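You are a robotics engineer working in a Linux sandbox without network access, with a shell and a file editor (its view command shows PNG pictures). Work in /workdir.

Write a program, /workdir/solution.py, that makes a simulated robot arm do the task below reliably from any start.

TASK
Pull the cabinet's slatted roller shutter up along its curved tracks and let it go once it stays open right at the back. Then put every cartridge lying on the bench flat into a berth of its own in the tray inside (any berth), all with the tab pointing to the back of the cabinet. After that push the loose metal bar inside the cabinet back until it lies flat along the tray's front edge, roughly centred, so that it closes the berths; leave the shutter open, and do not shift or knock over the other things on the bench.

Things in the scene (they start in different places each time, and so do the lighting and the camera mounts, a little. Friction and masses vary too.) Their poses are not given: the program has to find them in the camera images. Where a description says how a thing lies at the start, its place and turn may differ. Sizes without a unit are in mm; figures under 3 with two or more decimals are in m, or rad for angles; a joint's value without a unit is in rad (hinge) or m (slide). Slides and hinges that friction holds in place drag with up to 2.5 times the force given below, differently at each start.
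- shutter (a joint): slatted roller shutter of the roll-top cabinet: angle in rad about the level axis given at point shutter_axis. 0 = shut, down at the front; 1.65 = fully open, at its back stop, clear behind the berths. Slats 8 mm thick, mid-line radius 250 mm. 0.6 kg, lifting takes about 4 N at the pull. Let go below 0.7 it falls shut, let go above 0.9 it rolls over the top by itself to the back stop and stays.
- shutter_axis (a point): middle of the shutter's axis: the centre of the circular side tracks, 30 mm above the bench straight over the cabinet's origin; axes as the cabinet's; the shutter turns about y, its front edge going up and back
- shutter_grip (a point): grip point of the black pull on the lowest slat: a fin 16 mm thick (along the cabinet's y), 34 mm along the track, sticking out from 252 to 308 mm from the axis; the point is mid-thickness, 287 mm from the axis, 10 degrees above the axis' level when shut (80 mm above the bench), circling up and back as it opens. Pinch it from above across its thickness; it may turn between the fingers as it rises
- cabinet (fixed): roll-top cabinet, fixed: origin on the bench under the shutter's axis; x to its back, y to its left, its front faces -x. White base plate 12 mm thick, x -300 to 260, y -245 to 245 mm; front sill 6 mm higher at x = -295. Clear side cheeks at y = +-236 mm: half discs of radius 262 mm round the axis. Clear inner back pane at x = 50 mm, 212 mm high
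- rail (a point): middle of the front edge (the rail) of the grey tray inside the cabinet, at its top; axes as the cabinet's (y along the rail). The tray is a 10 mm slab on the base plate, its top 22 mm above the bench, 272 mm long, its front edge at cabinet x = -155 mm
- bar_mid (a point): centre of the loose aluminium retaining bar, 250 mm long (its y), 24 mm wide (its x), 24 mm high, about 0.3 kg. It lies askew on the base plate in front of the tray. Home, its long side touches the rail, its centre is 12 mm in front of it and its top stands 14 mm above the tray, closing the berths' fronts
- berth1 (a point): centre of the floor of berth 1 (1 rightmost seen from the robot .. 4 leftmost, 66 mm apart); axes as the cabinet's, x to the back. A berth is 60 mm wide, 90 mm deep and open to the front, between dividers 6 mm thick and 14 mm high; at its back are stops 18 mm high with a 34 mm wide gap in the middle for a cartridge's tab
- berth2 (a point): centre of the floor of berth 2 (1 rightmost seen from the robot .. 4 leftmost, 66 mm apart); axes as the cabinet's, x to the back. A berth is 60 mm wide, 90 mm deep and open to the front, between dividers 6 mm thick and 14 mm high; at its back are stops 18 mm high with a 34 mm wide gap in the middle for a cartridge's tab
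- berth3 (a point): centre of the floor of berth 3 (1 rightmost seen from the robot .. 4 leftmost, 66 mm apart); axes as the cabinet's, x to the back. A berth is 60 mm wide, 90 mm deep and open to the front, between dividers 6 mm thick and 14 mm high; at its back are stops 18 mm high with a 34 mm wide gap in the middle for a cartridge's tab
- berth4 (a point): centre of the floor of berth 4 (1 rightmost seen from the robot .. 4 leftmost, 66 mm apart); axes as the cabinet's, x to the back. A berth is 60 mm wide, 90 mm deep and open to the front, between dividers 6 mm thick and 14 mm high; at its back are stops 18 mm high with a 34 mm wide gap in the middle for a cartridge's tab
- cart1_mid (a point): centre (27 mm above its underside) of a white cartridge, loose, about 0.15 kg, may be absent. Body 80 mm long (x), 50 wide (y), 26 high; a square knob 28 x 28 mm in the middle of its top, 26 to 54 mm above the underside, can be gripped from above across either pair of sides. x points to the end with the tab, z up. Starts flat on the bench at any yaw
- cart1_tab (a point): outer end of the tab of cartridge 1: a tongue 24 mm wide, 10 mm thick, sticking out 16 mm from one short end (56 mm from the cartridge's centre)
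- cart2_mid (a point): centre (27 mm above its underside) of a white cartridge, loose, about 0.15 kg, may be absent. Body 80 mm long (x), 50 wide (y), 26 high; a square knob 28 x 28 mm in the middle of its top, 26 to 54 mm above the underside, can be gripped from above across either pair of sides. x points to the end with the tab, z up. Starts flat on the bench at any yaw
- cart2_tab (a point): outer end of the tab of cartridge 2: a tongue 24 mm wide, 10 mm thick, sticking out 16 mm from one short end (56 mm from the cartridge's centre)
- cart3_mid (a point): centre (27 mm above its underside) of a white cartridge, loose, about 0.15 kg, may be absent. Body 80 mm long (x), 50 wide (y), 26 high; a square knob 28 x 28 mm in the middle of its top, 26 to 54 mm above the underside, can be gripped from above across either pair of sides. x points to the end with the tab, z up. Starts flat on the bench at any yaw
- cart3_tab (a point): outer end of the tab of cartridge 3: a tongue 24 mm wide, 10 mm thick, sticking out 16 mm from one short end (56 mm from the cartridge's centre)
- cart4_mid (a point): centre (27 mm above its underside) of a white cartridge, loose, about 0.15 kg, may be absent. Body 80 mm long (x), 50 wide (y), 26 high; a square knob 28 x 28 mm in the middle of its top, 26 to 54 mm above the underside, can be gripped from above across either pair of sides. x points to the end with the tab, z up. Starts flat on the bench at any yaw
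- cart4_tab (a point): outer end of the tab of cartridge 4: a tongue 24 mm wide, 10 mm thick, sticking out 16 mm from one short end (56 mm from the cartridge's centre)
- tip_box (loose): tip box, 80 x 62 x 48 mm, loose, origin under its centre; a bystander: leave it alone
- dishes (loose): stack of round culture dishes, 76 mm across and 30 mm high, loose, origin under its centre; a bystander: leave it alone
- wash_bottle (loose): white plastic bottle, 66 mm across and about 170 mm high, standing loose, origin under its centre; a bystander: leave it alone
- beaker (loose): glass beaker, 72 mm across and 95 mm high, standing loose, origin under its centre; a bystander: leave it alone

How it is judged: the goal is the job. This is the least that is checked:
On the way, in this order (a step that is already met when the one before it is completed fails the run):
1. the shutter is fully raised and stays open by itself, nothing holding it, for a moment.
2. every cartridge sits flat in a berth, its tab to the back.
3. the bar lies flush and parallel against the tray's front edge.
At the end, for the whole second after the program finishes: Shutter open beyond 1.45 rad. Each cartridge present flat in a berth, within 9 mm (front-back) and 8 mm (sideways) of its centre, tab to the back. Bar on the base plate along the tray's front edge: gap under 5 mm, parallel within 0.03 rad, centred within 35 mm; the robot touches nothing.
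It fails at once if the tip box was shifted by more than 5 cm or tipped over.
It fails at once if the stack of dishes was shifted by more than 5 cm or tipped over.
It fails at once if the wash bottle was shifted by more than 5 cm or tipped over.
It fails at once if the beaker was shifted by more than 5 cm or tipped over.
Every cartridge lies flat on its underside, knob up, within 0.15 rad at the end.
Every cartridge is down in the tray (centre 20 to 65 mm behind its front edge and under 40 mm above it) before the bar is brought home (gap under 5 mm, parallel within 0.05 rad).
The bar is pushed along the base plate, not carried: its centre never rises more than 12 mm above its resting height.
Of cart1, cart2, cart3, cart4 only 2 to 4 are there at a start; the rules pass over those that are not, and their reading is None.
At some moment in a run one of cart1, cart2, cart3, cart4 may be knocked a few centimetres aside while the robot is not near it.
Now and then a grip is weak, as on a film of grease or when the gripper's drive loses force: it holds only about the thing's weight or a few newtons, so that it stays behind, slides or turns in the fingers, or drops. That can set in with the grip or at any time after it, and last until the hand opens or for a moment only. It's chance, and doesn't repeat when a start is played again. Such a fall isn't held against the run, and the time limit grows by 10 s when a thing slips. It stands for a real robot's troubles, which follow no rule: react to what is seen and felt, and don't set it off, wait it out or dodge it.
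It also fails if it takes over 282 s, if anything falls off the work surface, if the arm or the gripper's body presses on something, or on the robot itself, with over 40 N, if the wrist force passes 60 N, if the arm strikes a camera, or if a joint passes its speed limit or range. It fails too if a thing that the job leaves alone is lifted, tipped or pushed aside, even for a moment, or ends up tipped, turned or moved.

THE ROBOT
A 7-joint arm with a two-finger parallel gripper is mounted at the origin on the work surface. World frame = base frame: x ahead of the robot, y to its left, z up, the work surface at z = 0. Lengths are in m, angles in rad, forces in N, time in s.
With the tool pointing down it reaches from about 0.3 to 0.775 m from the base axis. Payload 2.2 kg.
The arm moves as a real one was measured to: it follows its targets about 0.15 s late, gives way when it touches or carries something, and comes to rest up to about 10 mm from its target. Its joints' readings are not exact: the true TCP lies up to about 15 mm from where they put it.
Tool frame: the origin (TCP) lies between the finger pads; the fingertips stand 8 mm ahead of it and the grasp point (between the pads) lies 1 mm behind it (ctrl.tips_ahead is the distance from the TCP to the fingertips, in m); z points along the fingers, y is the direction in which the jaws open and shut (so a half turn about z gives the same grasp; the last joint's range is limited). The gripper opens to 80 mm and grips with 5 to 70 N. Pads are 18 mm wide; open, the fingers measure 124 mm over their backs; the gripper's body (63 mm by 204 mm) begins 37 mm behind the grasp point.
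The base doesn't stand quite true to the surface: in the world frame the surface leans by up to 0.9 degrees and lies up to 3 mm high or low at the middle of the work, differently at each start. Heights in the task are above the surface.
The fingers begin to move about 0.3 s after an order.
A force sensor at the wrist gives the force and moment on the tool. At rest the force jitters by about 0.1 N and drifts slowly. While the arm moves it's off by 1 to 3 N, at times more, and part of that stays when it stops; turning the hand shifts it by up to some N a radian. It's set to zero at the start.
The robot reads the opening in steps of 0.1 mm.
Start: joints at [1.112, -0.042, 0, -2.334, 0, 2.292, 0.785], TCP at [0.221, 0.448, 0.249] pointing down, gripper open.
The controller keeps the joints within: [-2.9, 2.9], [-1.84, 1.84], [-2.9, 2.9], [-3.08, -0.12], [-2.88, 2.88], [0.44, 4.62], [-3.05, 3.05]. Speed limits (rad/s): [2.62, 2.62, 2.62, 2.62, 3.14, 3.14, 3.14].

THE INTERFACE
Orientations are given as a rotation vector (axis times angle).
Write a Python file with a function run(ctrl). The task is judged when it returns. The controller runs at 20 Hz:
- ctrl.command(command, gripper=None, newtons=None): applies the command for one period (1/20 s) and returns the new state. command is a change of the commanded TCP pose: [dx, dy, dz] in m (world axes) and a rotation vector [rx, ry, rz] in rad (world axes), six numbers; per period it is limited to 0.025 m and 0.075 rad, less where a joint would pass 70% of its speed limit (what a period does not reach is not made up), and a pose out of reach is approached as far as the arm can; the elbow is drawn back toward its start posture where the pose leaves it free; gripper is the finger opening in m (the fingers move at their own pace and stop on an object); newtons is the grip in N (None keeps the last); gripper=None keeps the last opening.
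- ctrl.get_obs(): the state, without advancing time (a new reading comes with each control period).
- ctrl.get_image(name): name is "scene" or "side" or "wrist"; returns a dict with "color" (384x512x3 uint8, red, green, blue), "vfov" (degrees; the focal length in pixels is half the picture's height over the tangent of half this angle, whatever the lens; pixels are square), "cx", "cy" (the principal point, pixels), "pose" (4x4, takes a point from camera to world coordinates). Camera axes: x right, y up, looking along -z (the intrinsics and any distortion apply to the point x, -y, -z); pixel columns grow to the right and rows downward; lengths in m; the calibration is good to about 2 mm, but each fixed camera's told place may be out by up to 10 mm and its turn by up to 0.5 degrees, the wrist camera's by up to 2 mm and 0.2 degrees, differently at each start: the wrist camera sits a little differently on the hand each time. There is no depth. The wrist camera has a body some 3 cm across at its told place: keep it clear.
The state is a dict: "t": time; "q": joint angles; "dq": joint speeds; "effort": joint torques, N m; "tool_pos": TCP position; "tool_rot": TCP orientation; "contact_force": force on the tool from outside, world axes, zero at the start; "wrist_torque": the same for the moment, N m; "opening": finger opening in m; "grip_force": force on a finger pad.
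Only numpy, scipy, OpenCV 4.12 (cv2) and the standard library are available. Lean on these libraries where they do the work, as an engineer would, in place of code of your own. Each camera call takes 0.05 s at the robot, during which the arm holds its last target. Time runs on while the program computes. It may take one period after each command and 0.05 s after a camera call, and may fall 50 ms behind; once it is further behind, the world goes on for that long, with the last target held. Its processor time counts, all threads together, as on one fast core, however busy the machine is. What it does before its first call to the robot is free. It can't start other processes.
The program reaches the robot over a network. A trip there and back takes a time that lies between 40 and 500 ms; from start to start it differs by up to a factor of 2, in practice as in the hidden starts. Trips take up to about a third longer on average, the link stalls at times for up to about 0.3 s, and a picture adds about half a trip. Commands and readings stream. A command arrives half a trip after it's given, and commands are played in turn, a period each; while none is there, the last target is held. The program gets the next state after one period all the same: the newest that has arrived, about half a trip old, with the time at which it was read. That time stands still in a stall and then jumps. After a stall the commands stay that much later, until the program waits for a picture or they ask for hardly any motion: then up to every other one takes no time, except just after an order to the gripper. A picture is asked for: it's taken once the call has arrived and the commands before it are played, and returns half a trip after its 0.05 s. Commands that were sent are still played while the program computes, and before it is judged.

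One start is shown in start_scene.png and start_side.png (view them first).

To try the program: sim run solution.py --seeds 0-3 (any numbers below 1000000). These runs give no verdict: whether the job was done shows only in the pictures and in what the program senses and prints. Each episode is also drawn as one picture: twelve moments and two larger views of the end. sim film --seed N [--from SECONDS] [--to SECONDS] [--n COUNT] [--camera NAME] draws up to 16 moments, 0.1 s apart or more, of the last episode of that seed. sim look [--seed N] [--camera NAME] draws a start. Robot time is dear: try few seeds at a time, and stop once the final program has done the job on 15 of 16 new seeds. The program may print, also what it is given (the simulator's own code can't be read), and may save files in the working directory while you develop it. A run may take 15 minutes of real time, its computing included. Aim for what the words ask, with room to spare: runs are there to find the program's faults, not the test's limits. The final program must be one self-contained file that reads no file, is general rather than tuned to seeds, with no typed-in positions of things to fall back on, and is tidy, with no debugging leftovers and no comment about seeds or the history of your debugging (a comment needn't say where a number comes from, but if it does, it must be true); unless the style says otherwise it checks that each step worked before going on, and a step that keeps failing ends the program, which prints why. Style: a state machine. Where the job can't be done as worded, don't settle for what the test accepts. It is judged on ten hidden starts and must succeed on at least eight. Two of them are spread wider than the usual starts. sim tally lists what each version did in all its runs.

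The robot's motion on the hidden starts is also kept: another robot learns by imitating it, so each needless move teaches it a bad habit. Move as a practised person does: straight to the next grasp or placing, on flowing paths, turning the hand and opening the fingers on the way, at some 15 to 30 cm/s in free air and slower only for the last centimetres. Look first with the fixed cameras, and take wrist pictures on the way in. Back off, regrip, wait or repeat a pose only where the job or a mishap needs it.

View /workdir/start_scene.png

View /workdir/start_side.png

```bash
cd /workdir; ls -la; sim --help; sim run --help; sim look --help; sim film --help; nproc; python3 -V
```

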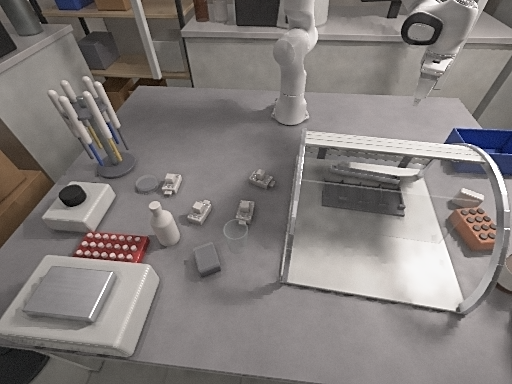

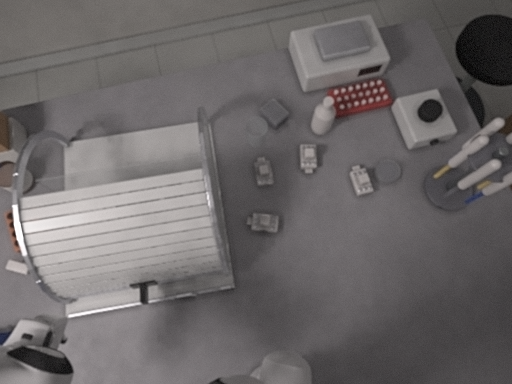

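```text
total 540
drwxr-xr-x  3 agent agent   4096 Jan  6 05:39 .
drwxr-xr-x 23 root  root    4096 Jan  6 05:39 ..
drwxr-xr-x  2 agent agent   4096 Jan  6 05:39 pics
-rw-r--r--  1 agent agent 282818 Jan  1  1970 start_scene.png
-rw-r--r--  1 agent agent 250326 Jan  1  1970 start_side.png
usage: sim [-h] {run,look,film,tally} ...

positional arguments:
  {run,look,film,tally}

options:
  -h, --help            show this help message and exit
usage: sim run [-h] [--seeds SEEDS] [--film] program

positional arguments:
  program

options:
  -h, --help     show this help message and exit
  --seeds SEEDS
  --film
usage: sim look [-h] [--seed SEED] [--camera CAMERA]

options:
  -h, --help       show this help message and exit
  --seed SEED
  --camera CAMERA
usage: sim film [-h] [--seed SEED] [--from START] [--to STOP] [--n N]
                [--camera CAMERA]

options:
  -h, --help       show this help message and exit
  --seed SEED
  --from START
  --to STOP
  --n N
  --camera CAMERA
4
Python 3.13.15
```

```bash
cd /workdir; ls -la . pics; sim tally; for s in 0 1; do sim look --seed $s; done; sim look --seed 0 --camera wrist; ls pics; pip list 2>/dev/null
```

```text
.:
total 540
drwxr-xr-x  3 agent agent   4096 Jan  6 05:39 .
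drwxr-xr-x 23 root  root    4096 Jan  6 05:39 ..
drwxr-xr-x  2 agent agent   4096 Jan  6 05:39 pics
-rw-r--r--  1 agent agent 282818 Jan  1  1970 start_scene.png
-rw-r--r--  1 agent agent 250326 Jan  1  1970 start_side.png

pics:
total 8
drwxr-xr-x 2 agent agent 4096 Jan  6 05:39 .
drwxr-xr-x 3 agent agent 4096 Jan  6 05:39 ..
no runs yet
picture: /workdir/pics/look_1.png
picture: /workdir/pics/look_2.png
picture: /workdir/pics/look_3.png
look_1.png
look_2.png
look_3.png
```

View /workdir/pics/look_1.png

View /workdir/pics/look_2.png

View /workdir/pics/look_3.png

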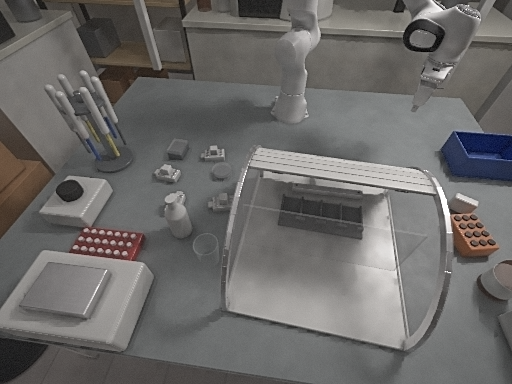

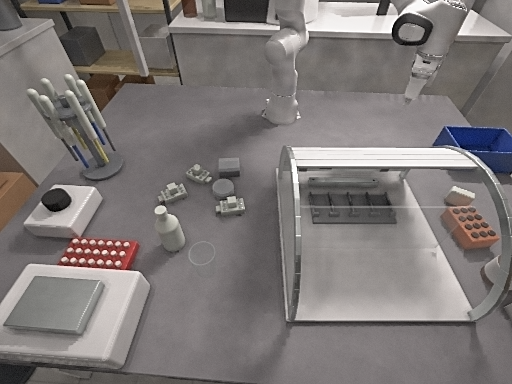

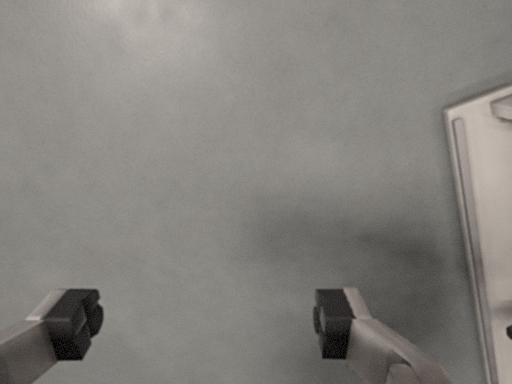

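```bash
cd /workdir; mkdir -p data dev; cat > dev/cap.py <<'E'
import numpy as np, pickle, time, os
def run(ctrl):
    o=ctrl.get_obs()
    d={'obs':o}
    for n in ('scene','side','wrist'):
        d[n]=ctrl.get_image(n); 
        print(n, ctrl.get_obs()['t'])
    for n in ('scene','side'):
        d[n+'2']=ctrl.get_image(n)
    np.set_printoptions(precision=4,suppress=True)
    for n in ('scene','side','wrist'):
        print({k:v for k,v in d[n].items() if k!='color'})
    print(o, ctrl.tips_ahead, [a for a in dir(ctrl) if not a.startswith('_')])
    tag='%08x'%(int(d['side']['color'].astype(np.int64).sum()))
    print('TAG',tag, os.getcwd())
    pickle.dump(d,open('data/start_%s.pkl'%tag,'wb'))
E
time sim run dev/cap.py --seeds 0-1; ls data pics
```

```text
seed 0: ran (2.38 s)
  peaks (forces smoothed over 0.04 s; joint_speed as a share of its limit): {'wrist_N': 0.04, 'joint_speed': 0.0}
  printed:
    scene 0.15
    side 0.3833
    wrist 0.575
    {'vfov': 72.11590579093416, 'cx': 256.3043890078318, 'cy': 192.62421502899622, 'pose': array([[-0.1237, -0.7603,  0.6376,  1.1378],
           [ 0.9922, -0.106 ,  0.0661, -0.0302],
           [ 0.0173,  0.6408,  0.7675,  0.7667],
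           [ 0.    ,  0.    ,  0.    ,  1.    ]])}
    {'vfov': 53.151890919045954, 'cx': 258.9977162753959, 'cy': 182.11335569048197, 'pose': array([[-0.2094,  0.9267, -0.3121,  0.2201],
           [-0.9778, -0.2002,  0.0616, -0.0323],
           [-0.0054,  0.3181,  0.9481,  1.1514],
           [ 0.    ,  0.    ,  0.    ,  1.    ]])}
    {'vfov': 64.81719854519685, 'cx': 249.58795826124728, 'cy': 191.49170979775565, 'pose': array([[ 0.8971,  0.4114,  0.1613,  0.2717],
           [-0.4419,  0.835 ,  0.3278,  0.5118],
           [ 0.0001, -0.3653,  0.9309,  0.3324],
           [ 0.    ,  0.    ,  0.    ,  1.    ]])}
    {'t': 0.0, 'q': array([ 1.1119, -0.0423,  0.0001, -2.3363, -0.    ,  2.2924,  0.7854]), 'dq': array([-0.0013,  0.    , -0.0007,  0.0001,  0.001 ,  0.0017,  0.0002]), 'effort': array([ -0.1147, -27.1913,  -0.1404,  20.9834,   0.4631,   2.3628,
             0.049 ]), 'tool_pos': array([0.2211, 0.4476, 0.2486]), 'tool_rot': array([ 2.6677,  1.6577, -0.0021]), 'contact_force': array([0., 0., 0.]), 'wrist_torque': array([-0.0027, -0.0017, -0.004 ]), 'grip_force': 0.0, 'opening': 0.08054599999999999} 0.008 ['MotionError', 'command', 'get_image', 'get_obs', 'tips_ahead']
    TAG 0381eb83 /workdir
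seed 1: ran (2.3 s)
  peaks (forces smoothed over 0.04 s; joint_speed as a share of its limit): {'wrist_N': 0.04, 'joint_speed': 0.0}
  printed:
    scene 0.1417
    side 0.3167
    wrist 0.5333
    {'vfov': 72.11590579093416, 'cx': 256.3043890078318, 'cy': 192.62421502899622, 'pose': array([[-0.0728, -0.7434,  0.6649,  1.151 ],
           [ 0.9973, -0.0601,  0.042 , -0.0434],
           [ 0.0088,  0.6661,  0.7458,  0.7141],
           [ 0.    ,  0.    ,  0.    ,  1.    ]])}
    {'vfov': 53.151890919045954, 'cx': 258.9977162753959, 'cy': 182.11335569048197, 'pose': array([[-0.2485,  0.9221, -0.2967,  0.2339],
           [-0.9686, -0.2372,  0.0744, -0.0078],
           [-0.0018,  0.3058,  0.9521,  1.1671],
           [ 0.    ,  0.    ,  0.    ,  1.    ]])}
    {'vfov': 64.81719854519685, 'cx': 249.58795826124728, 'cy': 191.49170979775565, 'pose': array([[ 0.8971,  0.4114,  0.1613,  0.2717],
           [-0.4419,  0.835 ,  0.3278,  0.5118],
           [ 0.0001, -0.3653,  0.9309,  0.3324],
           [ 0.    ,  0.    ,  0.    ,  1.    ]])}
    {'t': 0.0, 'q': array([ 1.1119, -0.0423,  0.0001, -2.3363,  0.    ,  2.2924,  0.7854]), 'dq': array([-0.0011,  0.0009,  0.0013,  0.0012,  0.0005,  0.0011,  0.0006]), 'effort': array([ -0.314 , -26.8784,  -0.3385,  21.1418,   0.4801,   2.3911,
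             0.0485]), 'tool_pos': array([0.2211, 0.4476, 0.2486]), 'tool_rot': array([ 2.6677,  1.6577, -0.0021]), 'contact_force': array([0., 0., 0.]), 'wrist_torque': array([ 0.004 , -0.009 ,  0.0027]), 'grip_force': 0.0, 'opening': 0.08054599999999999} 0.008 ['MotionError', 'command', 'get_image', 'get_obs', 'tips_ahead']
    TAG 03bc73dd /workdir
2 run
data:
start_0381eb83.pkl
start_03bc73dd.pkl

pics:
look_1.png
look_2.png
look_3.png

real	0m3.361s
user	0m0.020s
sys	0m0.019s
```

```bash
cd /workdir; mv data/start_0381eb83.pkl data/s0.pkl; mv data/start_03bc73dd.pkl data/s1.pkl
cat > dev/cap.py <<'E'
import pickle
def run(ctrl):
    d={'obs':ctrl.get_obs()}
    for n in ('scene','side','wrist'):
        d[n]=ctrl.get_image(n)
    pickle.dump(d,open('data/last.pkl','wb'))
E
for s in $(seq 2 23); do sim run dev/cap.py --seeds $s | head -1; mv data/last.pkl data/s$s.pkl; done
cat > dev/mont.py <<'E'
import pickle,cv2,numpy as np,sys
cam=sys.argv[1]; seeds=list(map(int,sys.argv[2:]))
ims=[]
for s in seeds:
    im=pickle.load(open(f'data/s{s}.pkl','rb'))[cam]['color'][...,::-1].copy()
    cv2.putText(im,str(s),(5,20),0,0.7,(0,255,255),2); ims.append(im)
rows=[np.hstack(ims[i:i+3]) for i in range(0,len(ims),3)]
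cv2.imwrite(f'pics/m_{cam}.png',np.vstack(rows))
E
python3 dev/mont.py side 0 1 2 3 4 5 6 7 8 9 10 11; python3 dev/mont.py scene 0 1 2 3 4 5 6 7 8 9 10 11
```

View /workdir/pics/m_side.png

View /workdir/pics/m_scene.png

```text
seed 2: ran (1.97 s)
seed 3: ran (1.9 s)
seed 4: ran (1.87 s)
seed 5: ran (1.96 s)
seed 6: ran (1.75 s)
seed 7: ran (1.96 s)
seed 8: ran (1.81 s)
seed 9: ran (1.9 s)
seed 10: ran (1.8 s)
seed 11: ran (1.95 s)
seed 12: ran (1.74 s)
seed 13: ran (1.77 s)
seed 14: ran (1.88 s)
seed 15: ran (1.75 s)
seed 16: ran (1.92 s)
seed 17: ran (1.77 s)
seed 18: ran (1.91 s)
seed 19: ran (1.91 s)
seed 20: ran (1.88 s)
seed 21: ran (1.85 s)
seed 22: ran (1.81 s)
seed 23: ran (1.8 s)
```

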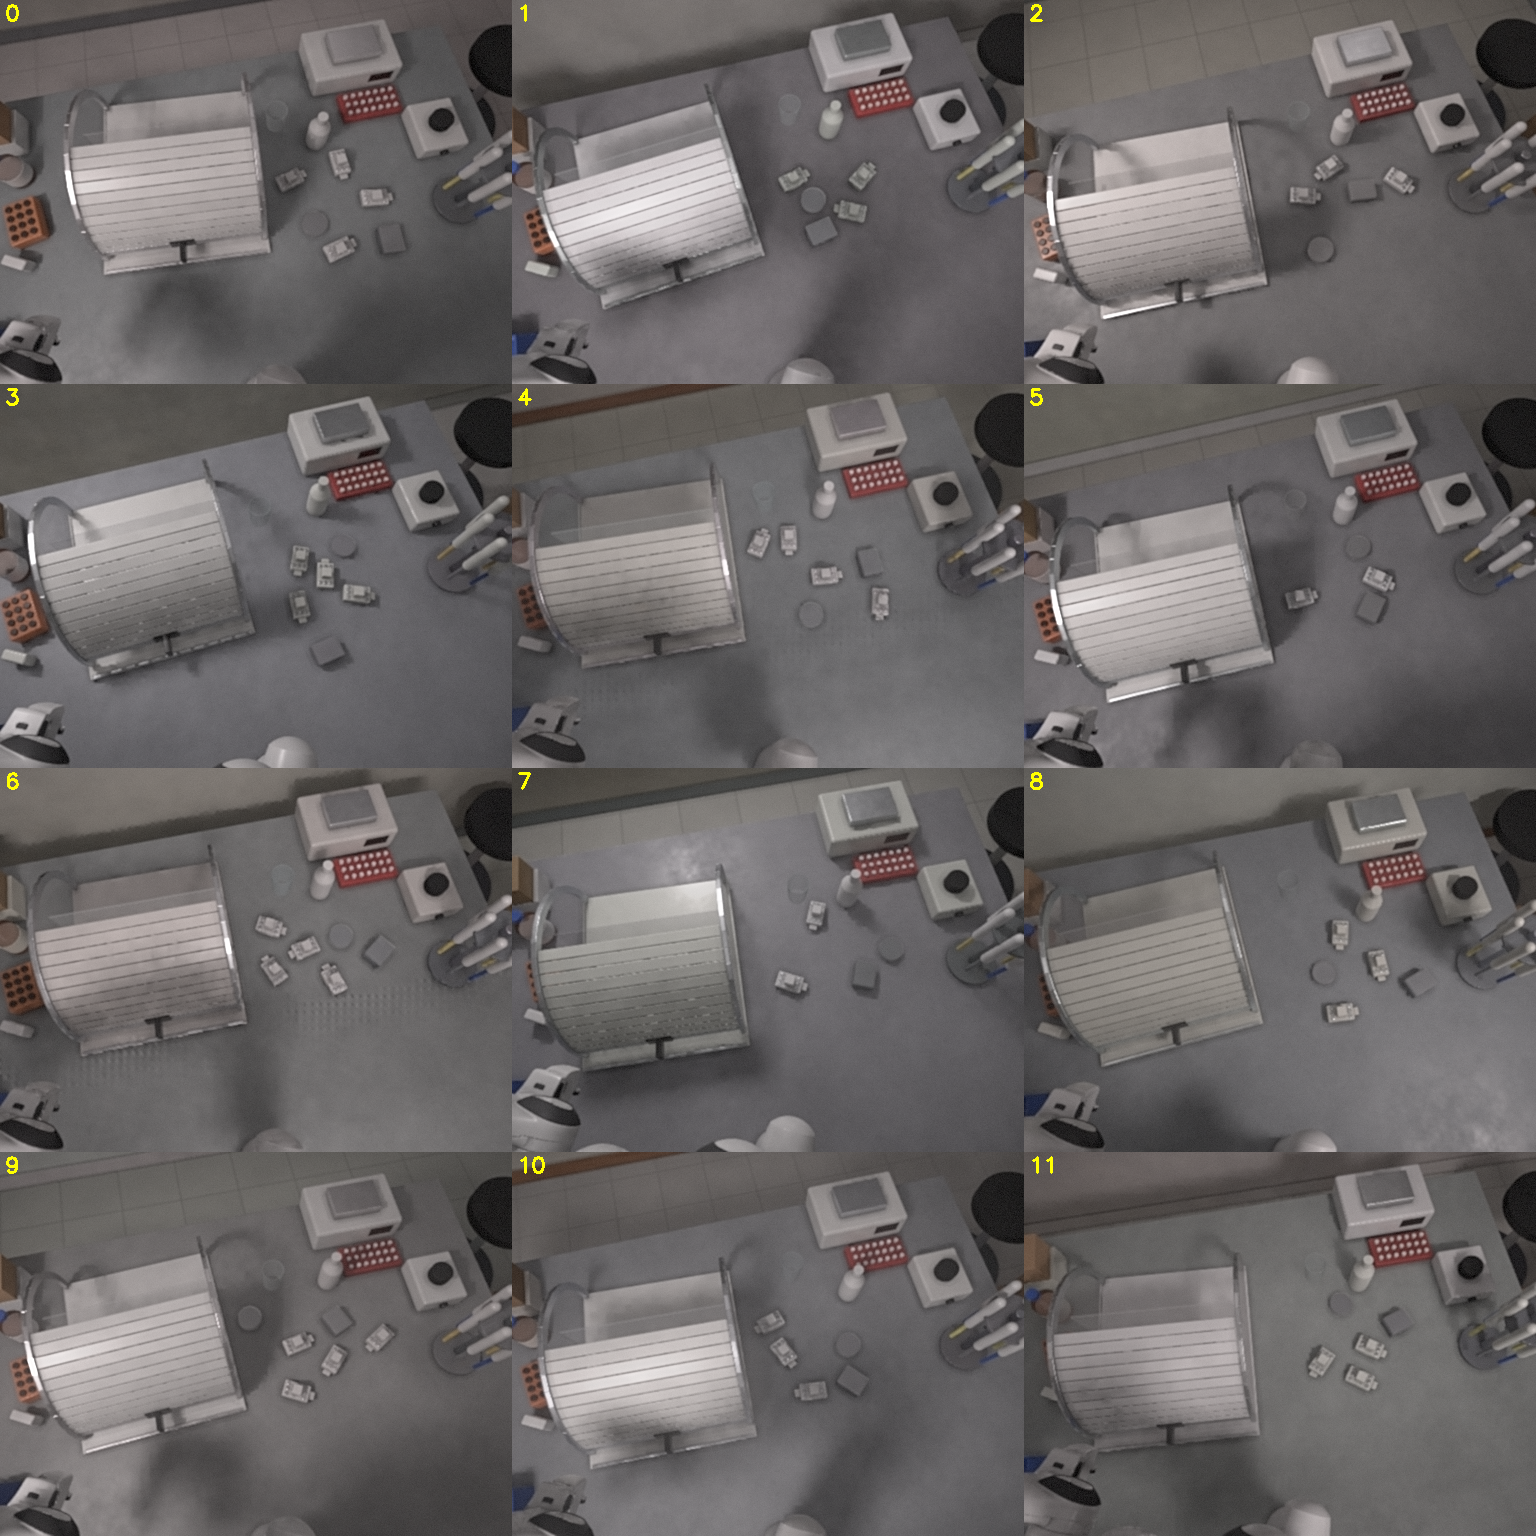

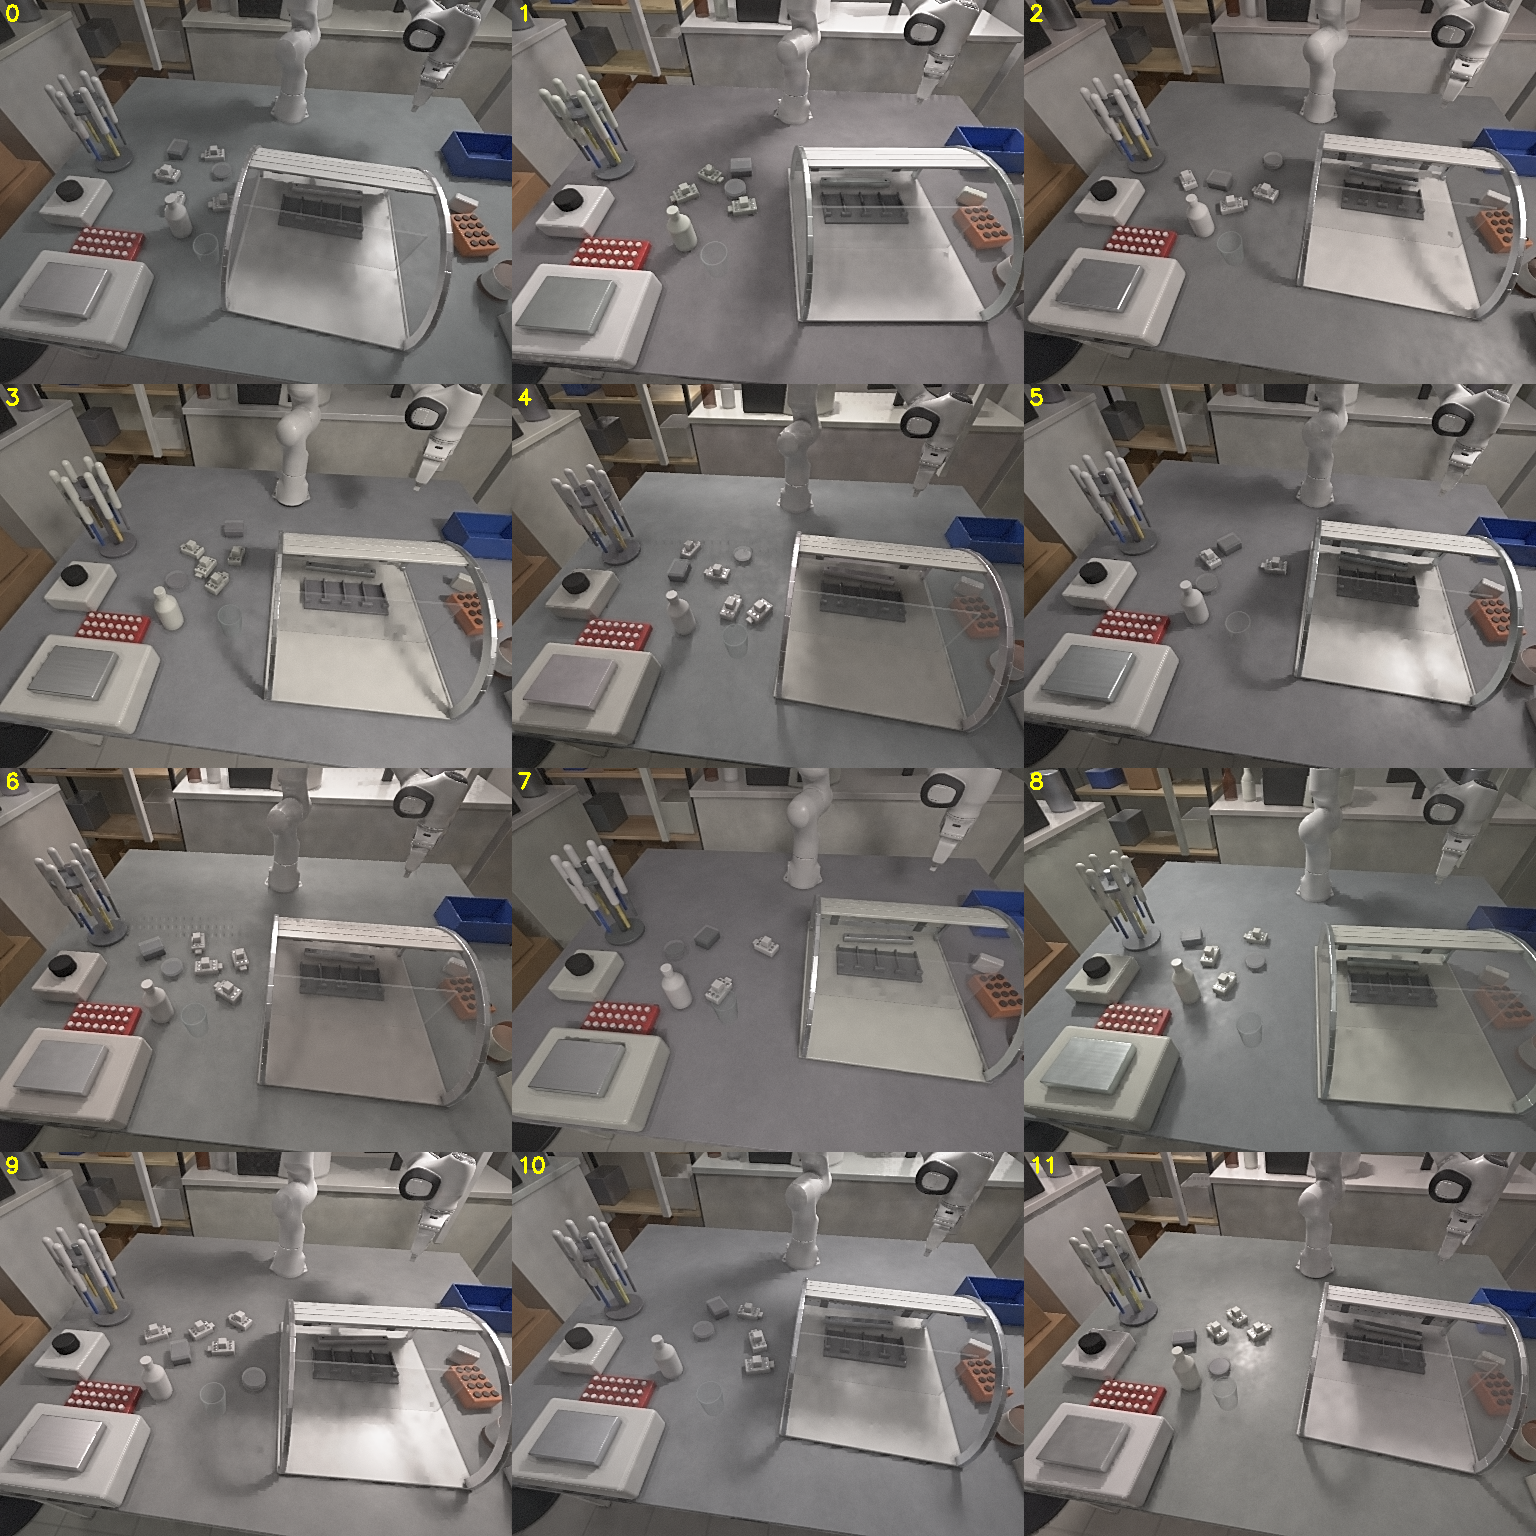

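```bash
cd /workdir; cat > dev/util.py <<'E'
import pickle,cv2,numpy as np
np.set_printoptions(precision=4,suppress=True,linewidth=160)
def load(s): return pickle.load(open(f'data/s{s}.pkl','rb'))
def proj(im,P):
    T=im['pose']; c=(np.asarray(P)-T[:3,3])@T[:3,:3]
    f=192/np.tan(np.radians(im['vfov'])/2)
    return np.stack([im['cx']+f*c[...,0]/-c[...,2], im['cy']-f*c[...,1]/-c[...,2]],-1)
def rect(im,z,x0,x1,y0,y1,res,grid=True):
    xs=np.arange(x1,x0,-res); ys=np.arange(y1,y0,-res)
    X,Y=np.meshgrid(xs,ys,indexing='ij')
    uv=proj(im,np.stack([X,Y,0*X+z],-1)).astype(np.float32)
    o=cv2.remap(im['color'][...,::-1].copy(),uv[...,0],uv[...,1],cv2.INTER_CUBIC)
    if grid:
      for x in np.arange(-1,1.2,.1):
        for y in np.arange(-1,1,.1):
            cv2.circle(o,(int(round((y1-y)/res)),int(round((x1-x)/res))),2,(0,255,255) if abs(y)>.01 and abs(x-.5)>.01 else (0,0,255),-1)
    return o
E
cat > dev/t1.py <<'E'
from util import *
d=load(0);e=load(7)
cv2.imwrite('pics/t.png',np.vstack([rect(x['side'],0.02,0.2,1.0,-0.7,0.7,0.001) for x in (d,e)]))
E
python3 dev/t1.py;python3 dev/mont.py side 12 13 14 15 16 17 18 19 20 21 22 23
```

View /workdir/pics/t.png

View /workdir/pics/m_side.png

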